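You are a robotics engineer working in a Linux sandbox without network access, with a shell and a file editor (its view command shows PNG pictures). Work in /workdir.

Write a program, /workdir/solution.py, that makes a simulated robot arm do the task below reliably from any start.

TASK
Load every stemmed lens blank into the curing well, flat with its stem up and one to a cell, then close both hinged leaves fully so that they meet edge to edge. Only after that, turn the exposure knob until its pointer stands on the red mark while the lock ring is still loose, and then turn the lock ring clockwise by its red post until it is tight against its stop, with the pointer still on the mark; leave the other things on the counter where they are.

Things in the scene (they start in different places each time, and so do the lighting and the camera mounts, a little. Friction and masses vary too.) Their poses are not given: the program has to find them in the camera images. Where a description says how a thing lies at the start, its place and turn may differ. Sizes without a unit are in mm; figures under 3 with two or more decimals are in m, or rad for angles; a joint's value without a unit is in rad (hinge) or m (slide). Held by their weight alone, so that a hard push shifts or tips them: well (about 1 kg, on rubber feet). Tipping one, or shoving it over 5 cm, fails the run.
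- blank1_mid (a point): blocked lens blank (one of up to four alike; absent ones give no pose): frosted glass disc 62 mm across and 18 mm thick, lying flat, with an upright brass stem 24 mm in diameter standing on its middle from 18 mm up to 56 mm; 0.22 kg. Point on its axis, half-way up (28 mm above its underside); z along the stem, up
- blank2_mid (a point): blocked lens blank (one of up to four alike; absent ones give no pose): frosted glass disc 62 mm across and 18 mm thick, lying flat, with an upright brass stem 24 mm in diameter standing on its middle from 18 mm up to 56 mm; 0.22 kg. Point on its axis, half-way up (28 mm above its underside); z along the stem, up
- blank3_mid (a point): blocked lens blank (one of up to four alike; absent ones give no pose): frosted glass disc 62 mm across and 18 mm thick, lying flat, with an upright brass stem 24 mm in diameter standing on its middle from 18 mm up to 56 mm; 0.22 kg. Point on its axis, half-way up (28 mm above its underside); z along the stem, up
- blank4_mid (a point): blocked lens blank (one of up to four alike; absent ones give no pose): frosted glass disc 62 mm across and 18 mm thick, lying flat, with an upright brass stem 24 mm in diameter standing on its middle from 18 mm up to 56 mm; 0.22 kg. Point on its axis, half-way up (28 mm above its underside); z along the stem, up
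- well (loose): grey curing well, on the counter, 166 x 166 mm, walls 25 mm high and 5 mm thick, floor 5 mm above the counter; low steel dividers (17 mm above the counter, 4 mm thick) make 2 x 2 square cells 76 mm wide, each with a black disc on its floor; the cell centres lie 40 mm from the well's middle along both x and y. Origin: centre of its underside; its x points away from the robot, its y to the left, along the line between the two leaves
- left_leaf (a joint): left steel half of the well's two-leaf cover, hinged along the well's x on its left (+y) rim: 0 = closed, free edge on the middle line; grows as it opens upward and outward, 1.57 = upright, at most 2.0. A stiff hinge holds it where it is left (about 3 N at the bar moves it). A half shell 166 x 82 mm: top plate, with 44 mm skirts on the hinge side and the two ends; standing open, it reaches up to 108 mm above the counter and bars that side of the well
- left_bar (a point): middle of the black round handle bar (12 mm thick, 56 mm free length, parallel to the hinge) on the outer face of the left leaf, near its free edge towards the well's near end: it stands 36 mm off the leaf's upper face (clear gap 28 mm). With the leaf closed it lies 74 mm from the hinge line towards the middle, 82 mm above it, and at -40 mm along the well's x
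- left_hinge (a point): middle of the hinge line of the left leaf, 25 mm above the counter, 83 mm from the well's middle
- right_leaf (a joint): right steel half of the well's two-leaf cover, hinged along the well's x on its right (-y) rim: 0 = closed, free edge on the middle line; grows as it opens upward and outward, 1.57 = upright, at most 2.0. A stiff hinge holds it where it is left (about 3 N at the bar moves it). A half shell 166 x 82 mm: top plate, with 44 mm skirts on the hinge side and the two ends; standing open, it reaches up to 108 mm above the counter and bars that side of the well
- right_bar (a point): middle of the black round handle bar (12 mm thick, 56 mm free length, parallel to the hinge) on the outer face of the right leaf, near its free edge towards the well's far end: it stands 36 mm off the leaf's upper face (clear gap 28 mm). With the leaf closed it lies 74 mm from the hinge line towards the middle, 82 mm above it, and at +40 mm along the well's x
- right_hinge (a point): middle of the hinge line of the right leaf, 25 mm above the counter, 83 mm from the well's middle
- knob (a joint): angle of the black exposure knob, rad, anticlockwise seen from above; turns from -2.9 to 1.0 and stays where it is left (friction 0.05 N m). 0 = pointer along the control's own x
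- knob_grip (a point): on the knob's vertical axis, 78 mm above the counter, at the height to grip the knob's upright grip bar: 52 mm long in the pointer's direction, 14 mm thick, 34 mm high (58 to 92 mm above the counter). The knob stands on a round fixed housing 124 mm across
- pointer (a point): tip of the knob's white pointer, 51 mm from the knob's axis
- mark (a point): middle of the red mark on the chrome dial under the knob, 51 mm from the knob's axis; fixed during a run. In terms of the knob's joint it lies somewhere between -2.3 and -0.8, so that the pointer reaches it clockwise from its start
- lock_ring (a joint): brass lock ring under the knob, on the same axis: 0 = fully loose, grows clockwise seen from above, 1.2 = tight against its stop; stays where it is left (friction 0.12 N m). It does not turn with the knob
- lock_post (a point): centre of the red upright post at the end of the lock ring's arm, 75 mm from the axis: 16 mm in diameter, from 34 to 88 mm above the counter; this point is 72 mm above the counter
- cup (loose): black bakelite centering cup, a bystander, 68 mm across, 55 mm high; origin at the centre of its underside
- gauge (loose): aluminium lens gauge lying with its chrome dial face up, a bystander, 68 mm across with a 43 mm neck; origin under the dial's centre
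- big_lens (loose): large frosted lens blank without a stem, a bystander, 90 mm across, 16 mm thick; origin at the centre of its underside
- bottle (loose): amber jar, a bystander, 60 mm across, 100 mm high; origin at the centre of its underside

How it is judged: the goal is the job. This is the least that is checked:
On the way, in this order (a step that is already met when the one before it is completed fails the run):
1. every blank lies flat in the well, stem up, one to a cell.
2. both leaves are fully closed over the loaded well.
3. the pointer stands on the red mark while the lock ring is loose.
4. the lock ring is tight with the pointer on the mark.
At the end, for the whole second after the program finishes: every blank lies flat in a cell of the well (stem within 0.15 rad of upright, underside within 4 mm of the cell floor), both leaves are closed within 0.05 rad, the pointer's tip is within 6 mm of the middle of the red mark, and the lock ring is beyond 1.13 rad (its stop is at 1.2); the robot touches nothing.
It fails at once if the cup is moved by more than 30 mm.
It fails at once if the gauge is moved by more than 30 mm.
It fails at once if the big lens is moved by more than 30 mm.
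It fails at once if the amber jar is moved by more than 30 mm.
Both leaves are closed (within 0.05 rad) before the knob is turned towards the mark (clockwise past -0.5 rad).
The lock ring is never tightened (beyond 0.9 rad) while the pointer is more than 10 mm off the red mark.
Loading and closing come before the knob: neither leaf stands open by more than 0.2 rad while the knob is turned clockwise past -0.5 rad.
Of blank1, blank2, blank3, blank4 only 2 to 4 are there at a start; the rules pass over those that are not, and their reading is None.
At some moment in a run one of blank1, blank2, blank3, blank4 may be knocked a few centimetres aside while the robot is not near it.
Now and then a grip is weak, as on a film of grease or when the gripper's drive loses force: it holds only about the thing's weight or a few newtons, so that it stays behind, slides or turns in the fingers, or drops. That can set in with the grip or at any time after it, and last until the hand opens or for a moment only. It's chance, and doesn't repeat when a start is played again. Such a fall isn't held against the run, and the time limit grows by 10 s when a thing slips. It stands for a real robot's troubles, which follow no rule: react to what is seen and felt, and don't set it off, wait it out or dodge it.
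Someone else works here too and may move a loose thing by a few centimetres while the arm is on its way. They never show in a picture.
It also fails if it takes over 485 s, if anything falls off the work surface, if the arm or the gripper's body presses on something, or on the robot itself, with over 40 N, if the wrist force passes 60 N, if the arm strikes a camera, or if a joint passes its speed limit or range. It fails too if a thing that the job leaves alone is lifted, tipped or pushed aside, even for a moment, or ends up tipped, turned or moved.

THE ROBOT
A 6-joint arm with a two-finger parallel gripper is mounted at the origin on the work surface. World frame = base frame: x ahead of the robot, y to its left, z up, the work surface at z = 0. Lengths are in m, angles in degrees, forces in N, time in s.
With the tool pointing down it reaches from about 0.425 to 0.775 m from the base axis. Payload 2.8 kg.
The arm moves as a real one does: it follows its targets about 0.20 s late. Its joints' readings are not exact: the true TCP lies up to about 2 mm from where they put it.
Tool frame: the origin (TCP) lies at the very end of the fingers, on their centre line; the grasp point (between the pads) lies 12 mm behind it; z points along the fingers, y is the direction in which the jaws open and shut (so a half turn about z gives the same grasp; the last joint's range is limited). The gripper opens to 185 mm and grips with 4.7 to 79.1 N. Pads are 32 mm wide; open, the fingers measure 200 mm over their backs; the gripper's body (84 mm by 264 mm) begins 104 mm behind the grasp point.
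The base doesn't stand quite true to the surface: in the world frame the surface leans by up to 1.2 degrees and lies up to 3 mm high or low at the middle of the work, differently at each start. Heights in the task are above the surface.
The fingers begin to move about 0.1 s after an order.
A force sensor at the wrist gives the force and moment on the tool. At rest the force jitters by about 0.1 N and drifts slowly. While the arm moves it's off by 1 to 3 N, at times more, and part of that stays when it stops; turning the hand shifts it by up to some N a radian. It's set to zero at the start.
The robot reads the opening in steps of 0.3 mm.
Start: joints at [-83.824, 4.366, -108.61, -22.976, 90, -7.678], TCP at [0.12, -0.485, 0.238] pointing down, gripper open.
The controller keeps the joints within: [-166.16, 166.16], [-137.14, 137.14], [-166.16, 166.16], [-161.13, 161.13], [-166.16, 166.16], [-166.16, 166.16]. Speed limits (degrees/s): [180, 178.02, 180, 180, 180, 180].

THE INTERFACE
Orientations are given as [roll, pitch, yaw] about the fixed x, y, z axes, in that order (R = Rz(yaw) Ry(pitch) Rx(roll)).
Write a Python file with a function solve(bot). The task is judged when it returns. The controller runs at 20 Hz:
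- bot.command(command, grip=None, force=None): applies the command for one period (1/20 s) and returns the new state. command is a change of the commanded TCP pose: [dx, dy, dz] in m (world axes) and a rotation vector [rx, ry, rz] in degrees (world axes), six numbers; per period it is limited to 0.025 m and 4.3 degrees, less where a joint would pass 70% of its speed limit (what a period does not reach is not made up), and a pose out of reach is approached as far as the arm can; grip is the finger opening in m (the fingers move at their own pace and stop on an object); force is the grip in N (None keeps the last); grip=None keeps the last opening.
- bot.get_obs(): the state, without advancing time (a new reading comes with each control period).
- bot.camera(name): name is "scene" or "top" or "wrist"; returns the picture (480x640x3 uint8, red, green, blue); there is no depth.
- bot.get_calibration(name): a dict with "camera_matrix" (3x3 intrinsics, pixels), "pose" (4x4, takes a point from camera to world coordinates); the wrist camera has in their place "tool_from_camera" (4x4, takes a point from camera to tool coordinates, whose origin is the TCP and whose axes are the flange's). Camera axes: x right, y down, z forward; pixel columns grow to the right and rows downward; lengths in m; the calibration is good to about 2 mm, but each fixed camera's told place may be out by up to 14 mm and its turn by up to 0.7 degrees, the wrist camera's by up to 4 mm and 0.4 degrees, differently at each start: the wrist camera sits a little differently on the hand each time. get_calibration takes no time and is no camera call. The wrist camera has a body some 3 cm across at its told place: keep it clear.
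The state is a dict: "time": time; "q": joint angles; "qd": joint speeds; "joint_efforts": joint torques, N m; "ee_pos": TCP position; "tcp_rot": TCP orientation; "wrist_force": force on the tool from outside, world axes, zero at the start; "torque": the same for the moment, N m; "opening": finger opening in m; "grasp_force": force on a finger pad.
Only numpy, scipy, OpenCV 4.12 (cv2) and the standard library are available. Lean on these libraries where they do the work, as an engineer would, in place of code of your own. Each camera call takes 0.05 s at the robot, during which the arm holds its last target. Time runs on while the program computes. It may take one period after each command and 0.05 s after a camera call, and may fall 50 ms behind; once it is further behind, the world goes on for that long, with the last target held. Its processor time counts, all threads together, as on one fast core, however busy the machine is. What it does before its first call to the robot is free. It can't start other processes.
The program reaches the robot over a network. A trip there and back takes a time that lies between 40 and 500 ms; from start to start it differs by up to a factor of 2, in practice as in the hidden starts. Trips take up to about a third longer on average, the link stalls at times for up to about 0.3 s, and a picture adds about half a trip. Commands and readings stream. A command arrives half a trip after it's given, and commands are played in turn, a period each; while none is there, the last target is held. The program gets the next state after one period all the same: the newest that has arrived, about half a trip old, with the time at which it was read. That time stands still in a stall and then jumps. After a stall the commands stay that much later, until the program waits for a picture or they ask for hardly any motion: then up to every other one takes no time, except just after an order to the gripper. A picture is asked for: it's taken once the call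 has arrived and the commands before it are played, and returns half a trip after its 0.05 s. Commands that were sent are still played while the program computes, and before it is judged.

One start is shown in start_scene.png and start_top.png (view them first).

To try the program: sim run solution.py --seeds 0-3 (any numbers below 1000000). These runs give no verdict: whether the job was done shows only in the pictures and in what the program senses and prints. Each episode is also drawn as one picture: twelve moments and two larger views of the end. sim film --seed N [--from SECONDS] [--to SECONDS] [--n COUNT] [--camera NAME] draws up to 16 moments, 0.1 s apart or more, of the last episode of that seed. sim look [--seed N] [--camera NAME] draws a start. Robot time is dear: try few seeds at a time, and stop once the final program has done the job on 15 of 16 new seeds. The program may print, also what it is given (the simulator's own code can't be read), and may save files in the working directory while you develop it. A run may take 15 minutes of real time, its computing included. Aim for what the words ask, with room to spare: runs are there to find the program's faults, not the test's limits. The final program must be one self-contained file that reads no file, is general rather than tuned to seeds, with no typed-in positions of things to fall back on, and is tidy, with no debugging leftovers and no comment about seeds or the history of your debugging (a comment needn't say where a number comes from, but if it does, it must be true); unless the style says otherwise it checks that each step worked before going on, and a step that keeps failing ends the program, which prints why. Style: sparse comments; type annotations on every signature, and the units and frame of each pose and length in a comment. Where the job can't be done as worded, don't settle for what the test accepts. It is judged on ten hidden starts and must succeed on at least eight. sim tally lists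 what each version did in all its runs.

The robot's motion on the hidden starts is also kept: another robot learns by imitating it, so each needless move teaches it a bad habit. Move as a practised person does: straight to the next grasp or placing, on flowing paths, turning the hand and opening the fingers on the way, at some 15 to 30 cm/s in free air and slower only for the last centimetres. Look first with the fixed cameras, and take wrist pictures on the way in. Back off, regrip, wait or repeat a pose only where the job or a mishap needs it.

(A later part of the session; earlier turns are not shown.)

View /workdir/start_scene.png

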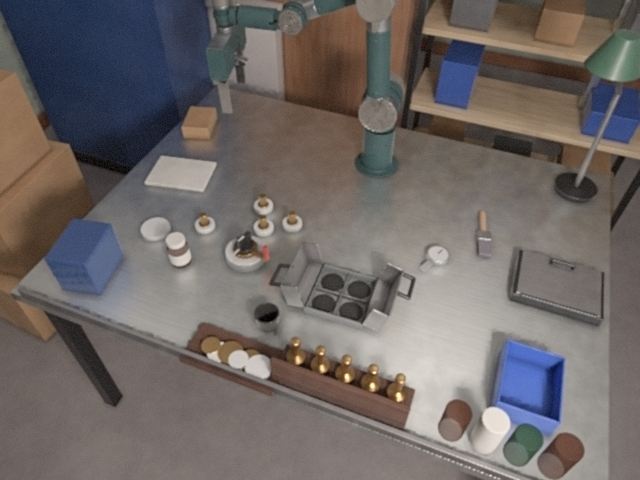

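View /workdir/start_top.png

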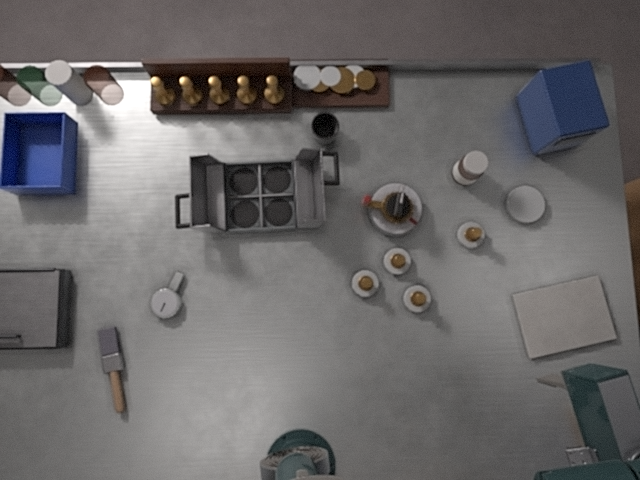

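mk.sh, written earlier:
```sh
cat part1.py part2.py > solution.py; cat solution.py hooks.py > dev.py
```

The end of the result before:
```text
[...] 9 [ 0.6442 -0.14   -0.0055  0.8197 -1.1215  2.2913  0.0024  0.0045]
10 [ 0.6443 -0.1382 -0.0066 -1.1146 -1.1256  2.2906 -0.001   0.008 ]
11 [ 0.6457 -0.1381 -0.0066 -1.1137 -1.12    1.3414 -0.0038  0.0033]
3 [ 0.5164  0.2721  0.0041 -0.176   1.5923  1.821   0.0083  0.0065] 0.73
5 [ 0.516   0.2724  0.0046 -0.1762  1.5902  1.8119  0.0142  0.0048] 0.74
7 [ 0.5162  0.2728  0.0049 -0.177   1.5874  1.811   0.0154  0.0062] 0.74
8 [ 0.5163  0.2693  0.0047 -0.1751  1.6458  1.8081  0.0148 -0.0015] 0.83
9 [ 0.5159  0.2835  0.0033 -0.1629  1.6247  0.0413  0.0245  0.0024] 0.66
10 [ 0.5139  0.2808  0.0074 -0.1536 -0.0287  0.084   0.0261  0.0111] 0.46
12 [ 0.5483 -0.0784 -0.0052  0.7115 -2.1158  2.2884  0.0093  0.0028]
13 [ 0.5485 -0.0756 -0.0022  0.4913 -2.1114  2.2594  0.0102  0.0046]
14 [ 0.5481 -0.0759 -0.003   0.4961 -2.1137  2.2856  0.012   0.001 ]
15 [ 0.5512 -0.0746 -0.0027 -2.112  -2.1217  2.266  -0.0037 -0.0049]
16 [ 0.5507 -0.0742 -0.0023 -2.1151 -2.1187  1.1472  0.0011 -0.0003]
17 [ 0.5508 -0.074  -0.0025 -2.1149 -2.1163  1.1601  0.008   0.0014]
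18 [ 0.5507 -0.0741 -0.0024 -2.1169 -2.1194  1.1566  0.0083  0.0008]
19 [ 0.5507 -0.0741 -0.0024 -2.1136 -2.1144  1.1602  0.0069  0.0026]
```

```bash
cd /workdir; python3 - <<'E'
from ed import F
f=F('part1.py')
f.rep('''GREY, 0, 6) for a, b in ((2, 3), (6, 7))]
''','''GREY, 0, 6) for a, b in ((2, 3), (6, 7))]
            shell += [line(self.SHELL[3] - PLATE * UP, self.SHELL[7] - PLATE * UP, GREY, 0, 14)]
''')
f.rep("LEAF_W, LEAF_H = 0.082, 0.046","LEAF_W, LEAF_H, PLATE = 0.082, 0.046, 0.003")
f.save()
f=F('part2.py')
f.rep('''            well = well.with_seen_leaf(view, side, np.arange(0, 2.03, 0.025))
''','''            seen = well.with_seen_leaf(view, side, np.arange(0, 2.03, 0.025))
            well = seen if abs(seen.angle(side) - well.angle(side)) > 0.12 else well
''')
f.save()
E
sh mk.sh; sim run dev.py --seeds 2-5 | tee last.txt; for f in $(grep -o 'data/r_.*pkl' last.txt); do echo $f; python3 show.py $f | grep -v '^#' | cut -c5-; done
```

```text
seed 2: ran (59.28 s, 0.8 s of it while the program computed)
  peaks (forces smoothed over 0.04 s; joint_speed as a share of its limit): {'wrist_N': 17.42, 'joint_speed': 0.42}; upsets: ['blank1 was moved 19 mm at 3.3 s', 'blank3 knocked at 55.0 s']
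  printed:
    done: 3 blanks loaded, leaves closed, pointer on the mark, ring tight
    data/r_55930.pkl
seed 3: ran (54.13 s, 0.78 s of it while the program computed)
  peaks (forces smoothed over 0.04 s; joint_speed as a share of its limit): {'wrist_N': 16.67, 'joint_speed': 0.42}; upsets: ['blank1 was moved 25 mm at 3.5 s', 'blank3 knocked at 34.5 s']
  printed:
    done: 2 blanks loaded, leaves closed, pointer on the mark, ring tight
    data/r_74597.pkl
seed 4: ran (73.78 s, 0.87 s of it while the program computed)
  peaks (forces smoothed over 0.04 s; joint_speed as a share of its limit): {'wrist_N': 16.8, 'joint_speed': 0.42}
  printed:
    stopped: the pointer left the mark while the ring was tightened
    data/r_86908.pkl
seed 5: ran (70.53 s, 0.71 s of it while the program computed)
  peaks (forces smoothed over 0.04 s; joint_speed as a share of its limit): {'wrist_N': 17.26, 'joint_speed': 0.44}; upsets: ['blank4 knocked at 57.9 s']
  printed:
    done: 4 blanks loaded, leaves closed, pointer on the mark, ring tight
    data/r_60760.pkl
seed 2 drawn, picture: /workdir/pics/film_9_2.png
seed 3 drawn, picture: /workdir/pics/film_9_3.png
seed 4 drawn, picture: /workdir/pics/film_9_4.png
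seed 5 drawn, picture: /workdir/pics/film_9_5.png
4 run
data/r_55930.pkl
   calibrate_wrist [-0.003   0.0016 -0.0007  0.0034] 0.99
   fit_blank [ 0.4485 -0.3184 -0.0078  0.0002  0.0017] 0.76
   held_blank [-0.0015 -0.0549] 0.55
   fitted [ 0.6032  0.1861  0.0005 -0.142   1.6397  1.8432  0.0018 -0.0014] 0.77
   fitted [ 0.6032  0.1861  0.0005 -0.1422  1.6408  1.8418  0.0022 -0.0018] 0.77
   fit_blank [ 0.4489 -0.022  -0.004  -0.0011  0.0016] 0.72
   held_blank [ 0.0016 -0.0274] 0.52
   fitted [ 0.6033  0.1862  0.0009 -0.1422  1.6364  1.8316  0.0107  0.    ] 0.77
   fitted [ 0.6033  0.1861  0.001  -0.1423  1.6378  1.8259  0.0144 -0.0005] 0.76
   fit_blank [ 0.4258 -0.1164 -0.005  -0.0003  0.0013] 0.69
   held_blank [ 0.0019 -0.021 ] 0.55
   fitted [ 0.6033  0.1862  0.0012 -0.1419  1.6361  1.8227  0.0169 -0.0023] 0.75
   fitted [ 0.6033  0.1862  0.0012 -0.1418  1.6375  1.8204  0.0193 -0.0028] 0.76
   fitted [ 0.6028  0.185   0.0012 -0.1464  1.683   1.7831  0.0089  0.0026] 0.75
   fitted [ 0.6028  0.1849  0.0014 -0.1457  1.6953  1.7848  0.0039  0.0035] 0.77
   fit_blank [ 0.5566  0.1528  0.0059  0.0004 -0.0005] 0.68
   fit_blank [0.6371 0.1412 0.0054 0.001  0.0016] 0.77
   fit_blank [ 0.5694  0.2318  0.0069 -0.0021 -0.0006] 0.82
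   fitted [ 0.604   0.1841 -0.0043 -0.1269  1.6737  0.0235 -0.0044 -0.0007] 0.58
   fitted [ 0.6039  0.1845 -0.0038 -0.1308  1.6562  0.0249 -0.0051 -0.0008] 0.61
   fitted [ 0.6039  0.184  -0.0046 -0.1413 -0.0034  0.0176 -0.0101  0.0065] 0.59
   find_axis [ 0.5623 -0.3218 -0.0083] 0.75
   fit_control [ 0.5623 -0.3216 -0.0085  0.0659 -2.2559  1.6939  0.0116  0.0011] 0.71
   fit_control [ 0.5645 -0.3203 -0.0084 -2.2495 -2.2689  1.6939  0.0151 -0.0035] 0.80
   fit_control [ 0.5647 -0.3207 -0.0084 -2.2525 -2.2646  0.7843  0.0179  0.0016] 0.66
data/r_74597.pkl
   calibrate_wrist [-0.      0.0006 -0.0031 -0.0029] 0.96
   fit_blank [ 0.3601 -0.3513 -0.0124  0.0015  0.0004] 0.78
   held_blank [-0.0015 -0.0258] 0.58
   fitted [ 0.6146  0.173   0.0005  0.0297  1.8165  1.7081  0.0045 -0.0153] 0.74
   fitted [ 0.6147  0.1731  0.0002  0.0296  1.8195  1.6934  0.0085 -0.0167] 0.74
   fit_blank [ 0.4922 -0.3313 -0.0094  0.0009 -0.0008] 0.84
   held_blank [ 0.0015 -0.0003] 0.76
   fitted [ 0.6145  0.1731  0.0002  0.0304  1.8244  1.6974  0.0082 -0.0179] 0.77
   fitted [ 0.6146  0.1731  0.0003  0.0304  1.8246  1.6982  0.0082 -0.0181] 0.77
   fitted [ 0.6143  0.1724 -0.0012  0.0308  1.8223  1.7188  0.009  -0.0144] 0.78
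   fitted [ 0.6142  0.1725 -0.0015  0.0307  1.8167  1.7206  0.0094 -0.0123] 0.79
   fit_blank [ 0.5756  0.1308  0.0044  0.0006 -0.0009] 0.67
   fit_blank [0.657  0.1335 0.0049 0.0017 0.0013] 0.73
   fitted [ 0.614   0.1735 -0.0016  0.0283  1.8353  0.0045  0.0002 -0.0169] 0.72
   fitted [ 0.614   0.1734 -0.0018  0.0283  1.8313  0.0083 -0.0043 -0.0176] 0.73
   fitted [ 0.614   0.1731 -0.0019  0.0215 -0.0259  0.0176 -0.013  -0.0113] 0.60
   find_axis [ 0.6124 -0.2434 -0.0059] 0.70
   fit_control [ 0.6126 -0.2434 -0.006   0.3458 -1.4681  2.1883  0.0017 -0.0089] 0.74
   fit_control [ 0.6145 -0.2414 -0.0058 -1.4689 -1.4733  2.1883  0.0032 -0.0185] 0.67
   fit_control [ 0.6155 -0.2414 -0.0059 -1.4701 -1.4697  1.044   0.0115 -0.0191] 0.73
data/r_86908.pkl
   calibrate_wrist [ 0.0005  0.0007  0.0019 -0.0052] 1.00
   fit_blank [ 0.3611 -0.2776 -0.0012  0.0006  0.0024] 0.79
   held_blank [ 0.0001 -0.0226] 0.82
   fitted [ 0.5096  0.2835  0.0006 -0.1501  1.7117  1.7797  0.0041  0.0127] 0.86
   fitted [ 0.5096  0.2834  0.0005 -0.1501  1.7137  1.7772  0.0057  0.014 ] 0.86
   fit_blank [ 0.5635 -0.0681 -0.0022 -0.0001  0.0018] 0.81
   held_blank [-0.0004 -0.0527] 0.76
   fitted [ 0.5094  0.2834  0.0006 -0.1495  1.7172  1.7747  0.0027  0.0127] 0.85
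   fitted [ 0.5094  0.2834  0.0006 -0.1496  1.717   1.7762  0.002   0.0129] 0.84
   fit_blank [ 0.4137 -0.1785 -0.0019  0.0006  0.0025] 0.76
   held_blank [ 0.0007 -0.0194] 0.73
   fitted [ 0.5096  0.2835  0.0005 -0.1501  1.7165  1.7784  0.0027  0.0125] 0.80
   fitted [ 0.5096  0.2835  0.0005 -0.15    1.717   1.7777  0.003   0.0126] 0.82
   fit_blank [ 0.5702 -0.2996 -0.0044  0.0002  0.0024] 0.74
   held_blank [-0.0007 -0.0216] 0.82
   fitted [ 0.5095  0.2836  0.0006 -0.1498  1.7141  1.7784  0.0036  0.013 ] 0.82
   fitted [ 0.5096  0.2836  0.0007 -0.1499  1.7132  1.7782  0.0032  0.0129] 0.82
   fitted [ 0.5096  0.2826  0.0003 -0.1515  1.7089  1.783  -0.0001  0.0086] 0.74
   fitted [ 0.5096  0.2826  0.0002 -0.1512  1.7041  1.7859 -0.0015  0.0077] 0.76
   fit_blank [ 0.4645  0.2504  0.0051 -0.0001  0.0007] 0.85
   fit_blank [ 0.5425  0.2385  0.0049 -0.0013  0.0021] 0.93
   fit_blank [ 0.4768  0.3287  0.0068 -0.003   0.0007] 0.76
   fit_blank [ 0.5556  0.3162  0.0056 -0.0022  0.0025] 0.71
   fitted [ 0.5101  0.2842 -0.0016 -0.1401  1.7066  0.0118 -0.0162  0.0162] 0.69
   fitted [ 0.5099  0.2841 -0.0018 -0.1403  1.7026  0.0165 -0.0218  0.0181] 0.74
   fitted [ 0.5096  0.2837 -0.002  -0.145  -0.0319  0.0237 -0.0264  0.0282] 0.66
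   find_axis [ 0.6384 -0.1859 -0.0026] 0.63
   fit_control [ 0.6384 -0.1861 -0.0031  0.1037 -1.4245  2.0405 -0.0007  0.0009] 0.73
   fit_control [ 0.6396 -0.1847 -0.003  -1.4156 -1.4226  2.0405 -0.003   0.0028] 0.66
   fit_control [ 0.641  -0.1849 -0.0028 -1.2786 -1.4137  1.124  -0.0028 -0.012 ] 0.54
data/r_60760.pkl
   calibrate_wrist [0.0025 0.0016 0.0007 0.0029] 1.00
   fit_blank [ 0.4939 -0.374  -0.0089  0.0013  0.0006] 0.66
   held_blank [-0.0011 -0.0485] 0.61
   fitted [ 0.6788  0.1148  0.0004 -0.0762  1.5661  1.89    0.008   0.0029] 0.69
   fitted [ 0.6788  0.1147  0.0004 -0.0755  1.57    1.8423  0.0126  0.0043] 0.72
   fit_blank [ 0.5022 -0.0462 -0.0043  0.0018  0.0002] 0.63
   held_blank [ 0.001  -0.0377] 0.70
   fitted [ 0.679   0.1151  0.     -0.0754  1.5727  1.8416  0.0122  0.004 ] 0.75
   fitted [ 0.679   0.115   0.0003 -0.0736  1.6226  1.8346  0.0148  0.0005] 0.78
   fit_blank [ 0.3793 -0.1858 -0.0063  0.002  -0.0003] 0.70
   held_blank [ 0.0017 -0.0279] 0.64
   fitted [ 0.6791  0.1149  0.0005 -0.0731  1.6242  1.8358  0.016  -0.0021] 0.76
   fitted [ 0.6792  0.1149  0.0006 -0.0729  1.6237  1.8352  0.0155 -0.0021] 0.73
   fit_blank [ 0.5675 -0.3827 -0.0075  0.0014  0.0016] 0.72
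   held_blank [ 0.0011 -0.0543] 0.70
   fitted [ 0.6789  0.1148  0.0004 -0.0734  1.6264  1.8351  0.0146 -0.0007] 0.77
   fitted [ 0.6788  0.1148  0.0004 -0.0736  1.626   1.8367  0.0147 -0.001 ] 0.77
   fitted [ 0.6786  0.1134 -0.0001 -0.0741  1.6308  1.8438  0.012  -0.0033] 0.73
   fitted [ 0.6786  0.1134 -0.0002 -0.0739  1.6357  1.8467  0.0097 -0.0031] 0.75
   fit_blank [0.6346 0.0778 0.0048 0.0018 0.0003] 0.67
   fit_blank [0.7165 0.0722 0.0052 0.0005 0.0008] 0.67
   fit_blank [ 0.6421  0.1588  0.0061 -0.0002 -0.0012] 0.79
   fit_blank [ 0.7203  0.1519  0.0061 -0.0002  0.0017] 0.75
   fitted [ 0.6789  0.1153 -0.0004 -0.0715  1.6097  0.0084  0.015   0.0057] 0.64
   fitted [ 0.6788  0.1154 -0.0004 -0.0713  1.6106  0.0067  0.0178  0.0074] 0.64
   fitted [ 0.6789  0.1145 -0.0004 -0.073   0.0094 -0.0139  0.0245  0.0041] 0.61
   find_axis [ 0.616  -0.1395 -0.0056] 0.71
   fit_control [ 0.6159 -0.1394 -0.0063  0.2634 -1.6631  2.2145  0.0086  0.0081] 0.68
   fit_control [ 0.6166 -0.1377 -0.0063 -1.6624 -1.6638  2.2145  0.0093  0.0089] 0.61
   fit_control [ 0.6175 -0.1379 -0.0064 -1.6647 -1.6615  1.2726  0.0112  0.0033] 0.75
```

```bash
cd /workdir; cat > end.py <<'E'
import pickle,sys,cv2,numpy as np
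rows=[]
for fn in sys.argv[1:]:
    R=pickle.load(open(fn,'rb'));S=R['shots'];out=[]
    k=max(i for i,s in enumerate(S) if s[3]=='close_leaves');c=max(f[0] for f in R['fits'] if f[1]=='fit_blank')
    for i in (c,k-1,k,len(S)-1):
        im=S[i][1][...,::-1].copy()
        fs=[f for f in R['fits'] if f[0]==i and f[1] in('fitted','fit_control')]
        if fs and '-n' not in sys.argv:
            for u in fs[-1][4][fs[-1][5]]: cv2.circle(im,tuple((u+.5).astype(int).tolist()),0,(0,255,0),-1)
        out.append(im[:400,{c:0,k-1:140}.get(i,80):][:,:480])
    rows.append(np.hstack(out))
cv2.imwrite('m.png',np.vstack(rows))
E
python3 end.py $(grep -o 'data/r_.*pkl' last.txt); python3 t6.py data/r_86908.pkl | awk '$3<0.2 || NR%2'; python3 end.py $(grep -o 'data/r_.*pkl' last.txt)
```

View /workdir/m.png

```text
Traceback (most recent call last):
  File "/workdir/t6.py", line 7, in <module>
    x=[f for f in R['fits'] if f[0]==i and f[1]=='fitted'][-1][2];w=Well(x,Counter());t0=R['shots'][i][2]['time'];F0=R['shots'][i][2]['wrist_force'];print(side,x[4:]*100)
                                                                    ~~~~^^^^^^^^^^^^^
TypeError: Well.__init__() takes 2 positional arguments but 3 were given
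```

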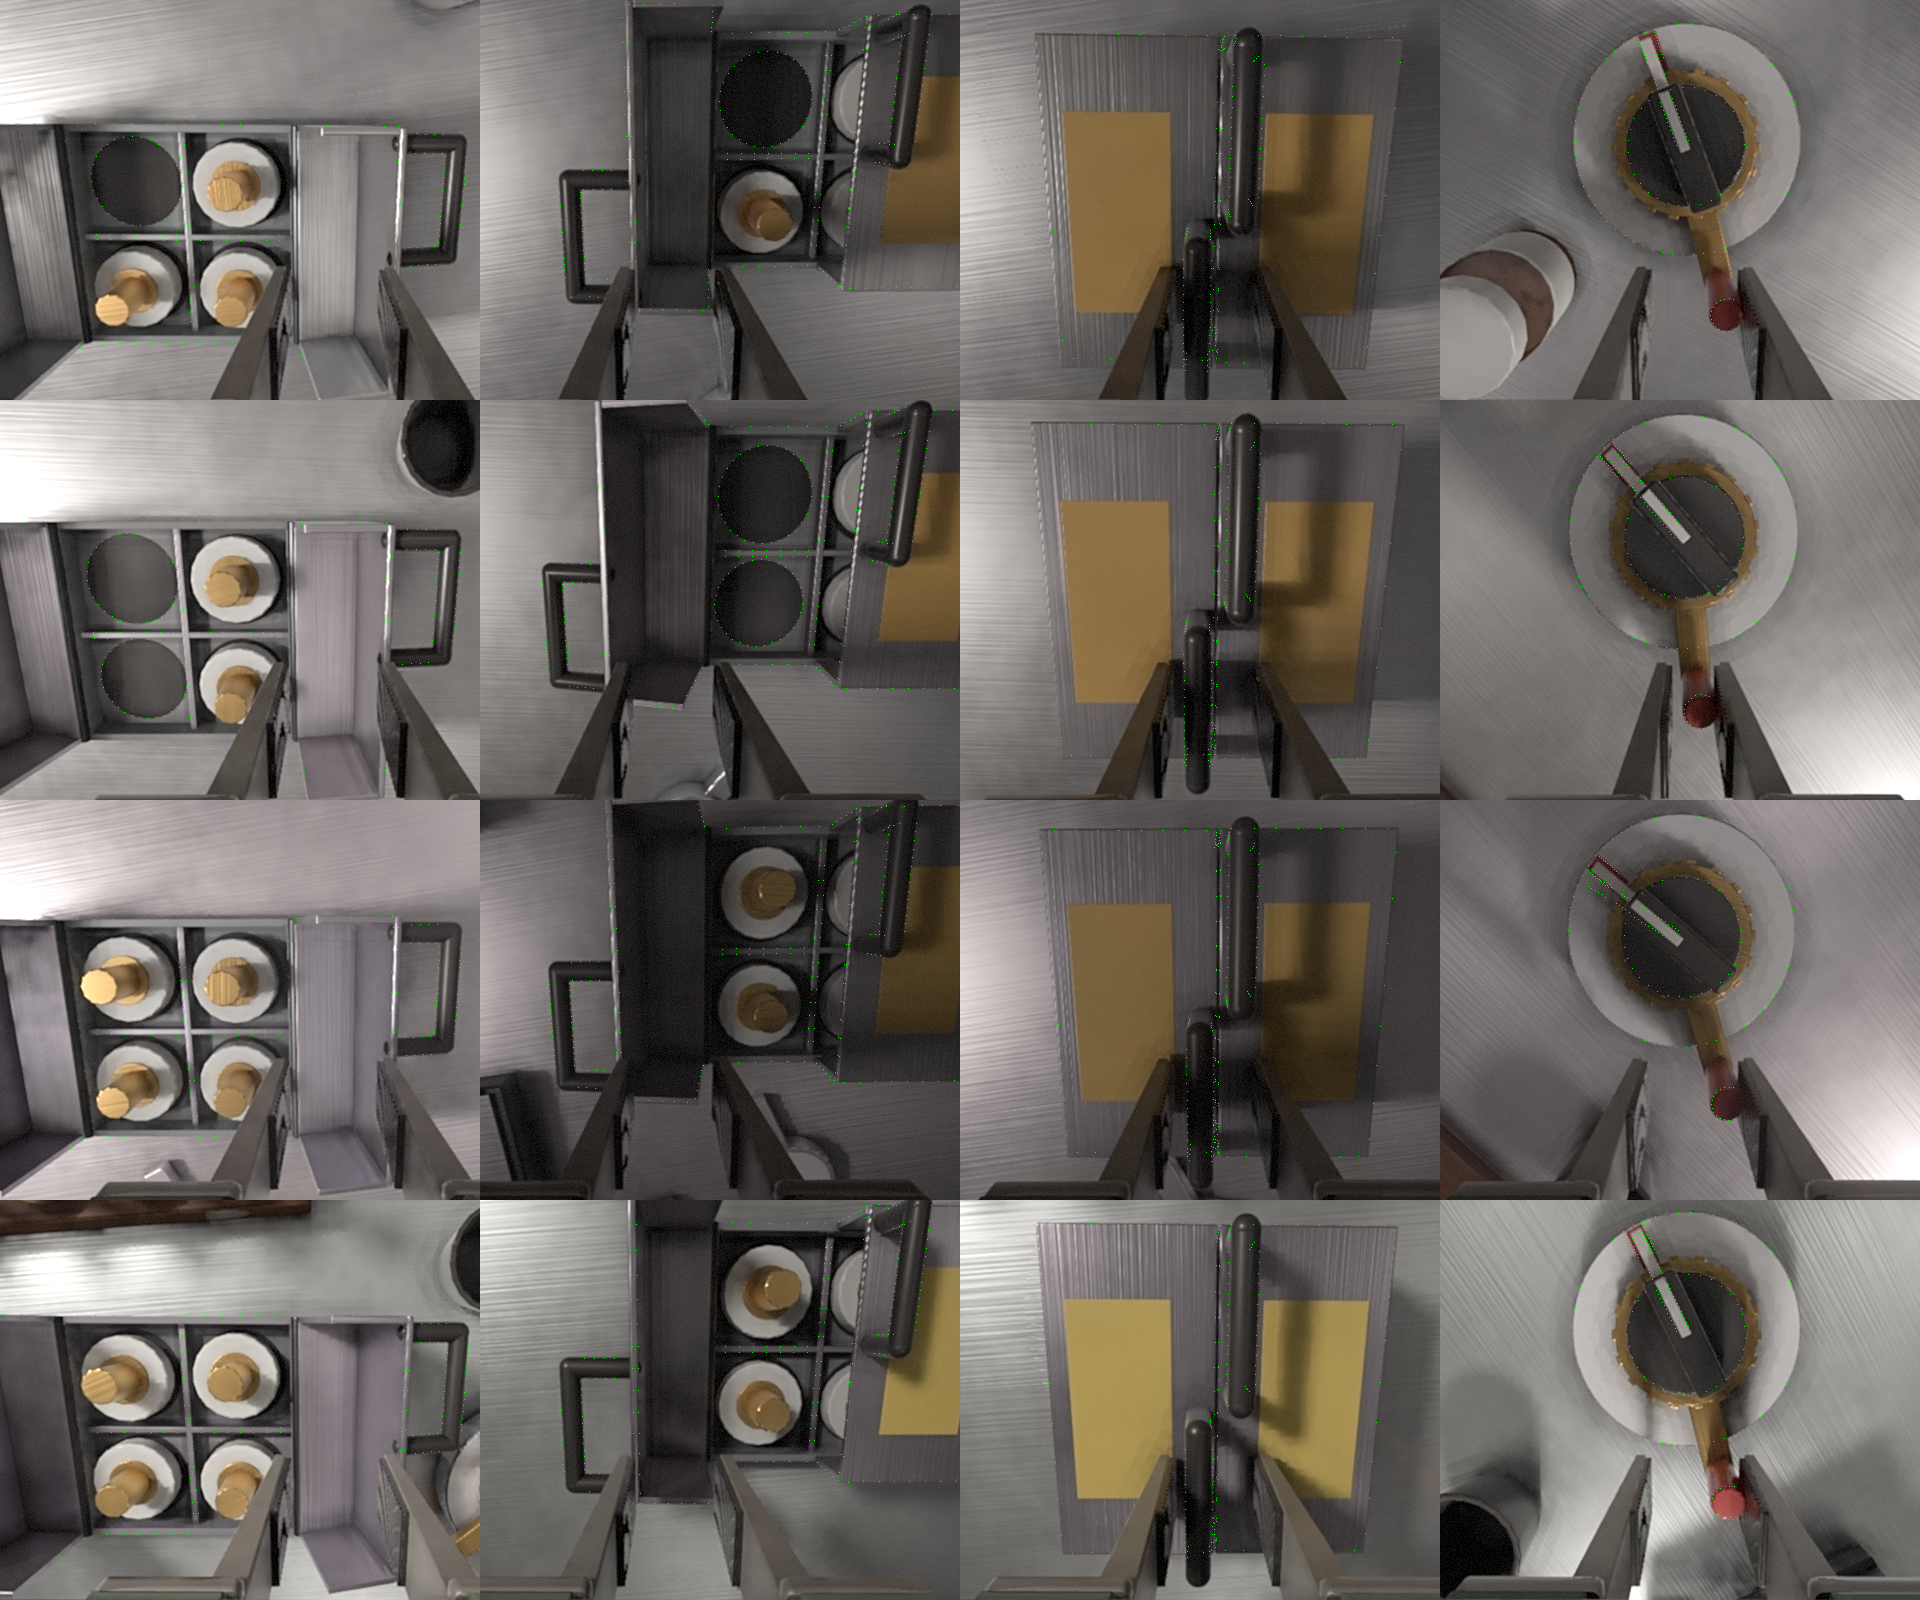

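```bash
cd /workdir; python3 - <<'E'
from ed import F
f=F('part1.py')
f.rep('''    def add(self''','''    def lean(self) -> tuple[float, float]:
        """The counter's lean about world x and y."""
        return self.plane[2], -self.plane[1]

    def add(self''')
f.between("def seen_pointer","def seen_post",'''def seen_pointer(view: View, axis: Array) -> float:
    def score(angle: float) -> float:
        return view.match(placed(frame(axis, rot(z=angle)), POINTER_EDGES))[0]

    rough = brightest(view, GREY, axis + STRIPE_H * UP, np.linspace(0.010, 0.022, 5), np.arange(-3.4, 3.4, 0.02))
    return best(rough + np.arange(-0.3, 0.31, 0.02), score)


''')
f.between("    def fitted","def workspace",'''    def resting_on(self, counter: Counter) -> "Well":
        return Well((*self.values[:2], counter.height(self.values), *self.values[3:6], *counter.lean()))

    def fitted(self, view: View, filled: set[int], slack: float, doubt: float) -> tuple["Well", float]:
        """The well refined within about slack (m) across and doubt (m) in height, and the fit's support."""
        lean = min(3 * doubt, LEAN)
        fit = view.fit(self.model(view, filled), self.values, (slack, slack, doubt, 5 * slack, 0.05, 0.05, lean, lean))
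        return Well(fit.values), fit.support


''')
f.rep("abs(turn) > 0.06","abs(turn) > 0.1")
f.save()
f=F('part2.py')
f.between("        guess, doubt = self.well","        model = guess.model",'''        guess = self.well.resting_on(self.counter)
        doubt = self.counter.doubt(guess.values) / (4 if leaves else 1)
''')
f.rep("leaves: Iterable[int] = ()","leaves: Sequence[int] = ()")
f.rep("self.filled, 0.003, 0.001)","self.filled, 0.003, 0.0005)")
f.rep("SHUT = 0.04","SHUT = 0.03")
f.between("    def reread_control","    def pointer_error",'''    def reread_control(self, view: View, post_range: tuple[float, float] | None = None) -> None:
        """Update the pointer and the mark and, given the headings between which it stands, the post."""
        known = self.control
        axis = find_axis(view, np.array(known[:3]), grid(0.004, 0.004, 0.001), self.counter)
        post = seen_post(view, axis, *post_range) if post_range else known.post
        seen = fit_control(view, Control(*axis, seen_pointer(view, axis), known.mark, post),
                           (0.003, 0.003, 0.002, 0.1, 0.03, 0.05))
        self.control = known._replace(pointer=seen.pointer, mark=seen.mark, post=seen.post if post_range else post)

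''')
f.between("            view = self.arm.look()\n            self.reread","            pressing","            self.reread_control(self.arm.look(), (loose - RING_TRAVEL - 0.2, loose + 0.2))\n")
f.save()
f=F('hooks.py')
f.rep('''        o=s.b.command(c,**k);''','''        k=inject(k)
        o=s.b.command(c,**k);''')
f.s+='''
PLAN={};ST={'n':{},'t':None}
def inject(k):
    if 'grip' in k:
        ST['t']=None
        kind={(0.0,STEM_FORCE):'blank',(0.0,LIGHT_FORCE):'light',(PUSH_OPENING,LIGHT_FORCE):'bar'}.get((k['grip'],k['force']))
        if kind:
            n=ST['n'][kind]=ST['n'].get(kind,-1)+1
            if (kind,n) in PLAN: ST.update(t=0,p=PLAN[kind,n],back=k['grip']); print('inject',kind,n,ST['p'])
    elif ST['t'] is not None:
        ST['t']+=1;at,dur,op=ST['p']
        if ST['t']==at: return {'grip':op}
        if ST['t']==at+dur: return {'grip':ST['back']}
    return k
'''
f.save()
f=F('t6.py');f.rep("Well(x,Counter())","Well(x)");f.save()
E
sh mk.sh; cp dev.py dev2.py; echo "PLAN={('blank',0):(4,14,.028),('blank',1):(24,6,.028),('blank',2):(30,6,.028),('blank',4):(36,6,.028),('bar',0):(10,40,.07),('light',0):(12,60,.03)}" >> dev2.py; sim run dev2.py --seeds 4 | tee last.txt;  python3 show.py $(grep -o 'data/r_.*pkl' last.txt)
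```

View /workdir/m.png

```text
seed 4: ran (108.62 s, 1.16 s of it while the program computed)
  peaks (forces smoothed over 0.04 s; joint_speed as a share of its limit): {'wrist_N': 16.8, 'joint_speed': 0.51}
  printed:
    inject blank 0 (4, 14, 0.028)
    a blank slipped out of the fingers
    inject blank 1 (24, 6, 0.028)
    a blank slipped out of the fingers
    inject blank 2 (30, 6, 0.028)
    a blank slipped out of the fingers
    inject blank 4 (36, 6, 0.028)
    a blank slipped out of the fingers
    inject bar 0 (10, 40, 0.07)
    inject light 0 (12, 60, 0.03)
    the pointer is not on the mark yet
    done: 4 blanks loaded, leaves closed, pointer on the mark, ring tight
    data/r_86908.pkl
seed 4 drawn, picture: /workdir/pics/film_10_4.png
1 run
#0 wrist __init__ t=0.49 [ 0.1197 -0.485   0.2377] yaw -76.1 open 0.1847 qd 0.1 [-0.   0.1  0.1]
       calibrate_wrist [ 0.0005  0.0007  0.0019 -0.0052] 1.00
#1 top __init__ t=1.23 [ 0.1197 -0.485   0.2377] yaw -76.1 open 0.1847 qd 0.1 [-0. -0. -0.]
#2 wrist hover t=4.71 [ 0.3517 -0.2724  0.1359] yaw -8.9 open 0.0440 qd 0.1 [ 2.8 -1.   0. ]
       fit_blank [ 0.361  -0.2776 -0.0011  0.0004  0.0025] 0.82
#3 wrist hover t=9.28 [ 0.4046 -0.1728  0.1345] yaw -8.9 open 0.0440 qd 0.1 [ 2.8 -1.  -0.1]
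       fit_blank [ 0.4136 -0.1784 -0.0019  0.0005  0.0022] 0.71
#4 wrist hover t=15.06 [ 0.4277 -0.061   0.134 ] yaw -8.9 open 0.0440 qd 0.1 [ 2.6 -1.1  0. ]
       fit_blank [ 0.4154 -0.1344 -0.0019 -0.0014  0.0026] 0.82
#5 wrist hover t=21.20 [0.4371 0.0696 0.134 ] yaw -8.9 open 0.0440 qd 0.3 [ 2.5 -1.   0.1]
       fit_blank [ 0.5637 -0.0684 -0.0016 -0.0015  0.0016] 0.67
#6 wrist load_blank t=26.73 [0.4577 0.2479 0.1641] yaw -8.9 open 0.0237 qd 0.2 [ 2.5 -1.2 -2.1]
       held_blank [-0.0005 -0.0558] 0.94
       fitted [ 0.5094  0.2835 -0.0003 -0.1507  1.661   1.7948 -0.0053  0.0139] 0.77
       fitted [ 0.5094  0.2835  0.0006 -0.1501  1.7124  1.7807  0.0024  0.0142] 0.85
#7 wrist hover t=31.48 [ 0.5527 -0.0646  0.1341] yaw -8.6 open 0.0440 qd 0.4 [ 2.7 -1.1  0. ]
#8 top survey t=35.53 [ 0.1199 -0.4851  0.2378] yaw -76.1 open 0.0440 qd 0.2 [ 0.  -0.1 -0.1]
#9 wrist hover t=38.64 [ 0.3517 -0.2707  0.1336] yaw -8.7 open 0.0440 qd 0.2 [ 2.8 -1.2  0. ]
       fit_blank [ 0.362  -0.2753 -0.0016  0.0012  0.0026] 0.78
#10 wrist hover t=44.91 [0.3783 0.0288 0.1341] yaw -8.6 open 0.0440 qd 0.3 [ 2.8 -1.  -0. ]
       fit_blank [0.3854 0.0242 0.0001 0.0004 0.0018] 0.89
#11 wrist load_blank t=49.32 [0.4637 0.2495 0.1653] yaw -8.6 open 0.0237 qd 0.3 [ 2.8 -1.2 -2.6]
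       held_blank [ 0.0019 -0.0395] 0.91
       fitted [ 0.5097  0.2835  0.0005 -0.1497  1.7164  1.7763  0.0031  0.0114] 0.82
       fitted [ 0.5096  0.2835  0.0005 -0.1498  1.7165  1.7772  0.0025  0.0132] 0.83
#12 wrist hover t=54.02 [0.4251 0.0066 0.1344] yaw -8.6 open 0.0440 qd 0.2 [ 2.9 -1.1 -0.1]
       fit_blank [ 0.414  -0.0723 -0.001  -0.0014  0.0026] 0.79
#13 wrist load_blank t=59.02 [0.464  0.2496 0.1654] yaw -8.6 open 0.0237 qd 0.2 [ 2.7 -1.  -2.1]
       held_blank [ 0.0017 -0.0393] 0.82
       fitted [ 0.5096  0.2835  0.0005 -0.1503  1.7171  1.7765  0.0047  0.0113] 0.82
       fitted [ 0.5096  0.2835  0.0004 -0.1502  1.717   1.7773  0.0043  0.013 ] 0.83
#14 wrist hover t=65.07 [ 0.5586 -0.2926  0.1333] yaw -8.6 open 0.0440 qd 0.2 [ 2.8 -1.1 -0.3]
       fit_blank [ 0.5703 -0.2995 -0.0042  0.0004  0.0025] 0.73
#15 wrist load_blank t=70.67 [0.464  0.2494 0.1654] yaw -8.6 open 0.0237 qd 0.2 [ 2.8 -1.3 -2. ]
       held_blank [-0.0006 -0.0348] 0.85
       fitted [ 0.5096  0.2835  0.0005 -0.1505  1.714   1.7769  0.005   0.0114] 0.82
       fitted [ 0.5095  0.2835  0.0005 -0.1505  1.7129  1.779   0.0047  0.013 ] 0.83
#16 wrist hover t=75.28 [0.493 0.175 0.135] yaw -8.6 open 0.0440 qd 0.2 [ 2.8 -1.1  0. ]
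       fitted [ 0.5098  0.2825  0.0005 -0.1504  1.7275  1.776   0.005   0.0033] 0.74
       fitted [ 0.5098  0.2825  0.0005 -0.1505  1.7303  1.7769  0.005   0.0034] 0.75
       fit_blank [ 0.4631  0.2511  0.0054 -0.0009  0.0001] 0.87
       fit_blank [0.5434 0.2383 0.0052 0.0002 0.0025] 0.92
       fit_blank [ 0.476   0.329   0.0068 -0.0026  0.0009] 0.83
       fit_blank [ 0.5549  0.3161  0.0061 -0.0025  0.0019] 0.71
#17 wrist hover t=81.75 [0.467  0.4001 0.1363] yaw -8.6 open 0.0399 qd 0.2 [ 2.9 -1.1  0.1]
       fitted [ 0.5103  0.2845 -0.0002 -0.1387  1.7197 -0.0075  0.0048  0.0032] 0.51
       fitted [ 0.5103  0.2844 -0.0007 -0.1379  1.7215 -0.0062  0.0046  0.0033] 0.53
#18 wrist close_leaves t=86.57 [0.4711 0.2902 0.0814] yaw -7.9 open 0.0399 qd 0.5 [ 2.9 -1.  -0.2]
       fitted [ 0.5111  0.2845 -0.0003 -0.1393 -0.0044 -0.0212  0.0047  0.0034] 0.46
#19 wrist hover t=90.34 [ 0.602  -0.1829  0.1328] yaw 2.0 open 0.0399 qd 0.1 [ 3.2 -0.9 -0.1]
       find_axis [ 0.6384 -0.1859 -0.0025] 0.62
       fit_control [ 0.6383 -0.186  -0.0031  0.1025 -1.4238  2.0433 -0.0005  0.0029] 0.70
#20 wrist set_knob t=94.65 [ 0.6386 -0.1854  0.0646] yaw -81.5 open 0.0399 qd 0.2 [0.1 0.5 0.2]
       find_axis [ 0.6398 -0.1843 -0.0028] 0.73
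       fit_control [ 0.6397 -0.1844 -0.0029 -1.0264 -1.4276  2.0433 -0.0049  0.0031] 0.63
#21 wrist hover t=97.01 [ 0.6254 -0.1647  0.1328] yaw -58.8 open 0.0399 qd 0.2 [ 0.7 -0.7 -0. ]
       find_axis [ 0.6395 -0.184  -0.0031] 0.80
       fit_control [ 0.6394 -0.1841 -0.0035 -1.0214 -1.4246  2.0494 -0.0029  0.0028] 0.76
#22 wrist set_knob t=100.38 [ 0.6397 -0.1842  0.0644] yaw -81.6 open 0.0399 qd 0.1 [0.  0.2 0. ]
       find_axis [ 0.6398 -0.1844 -0.0031] 0.71
       fit_control [ 0.6397 -0.1845 -0.0032 -1.4178 -1.4245  2.0494 -0.0033  0.0018] 0.71
#23 wrist tighten_ring t=105.63 [ 0.6862 -0.1241  0.0599] yaw -131.5 open 0.0446 qd 0.1 [-16.4   2.5   4.7]
       find_axis [ 0.641  -0.1849 -0.003 ] 0.76
       fit_control [ 0.6409 -0.1848 -0.003  -1.4243 -1.4184  1.1404  0.0044  0.0019] 0.75
```

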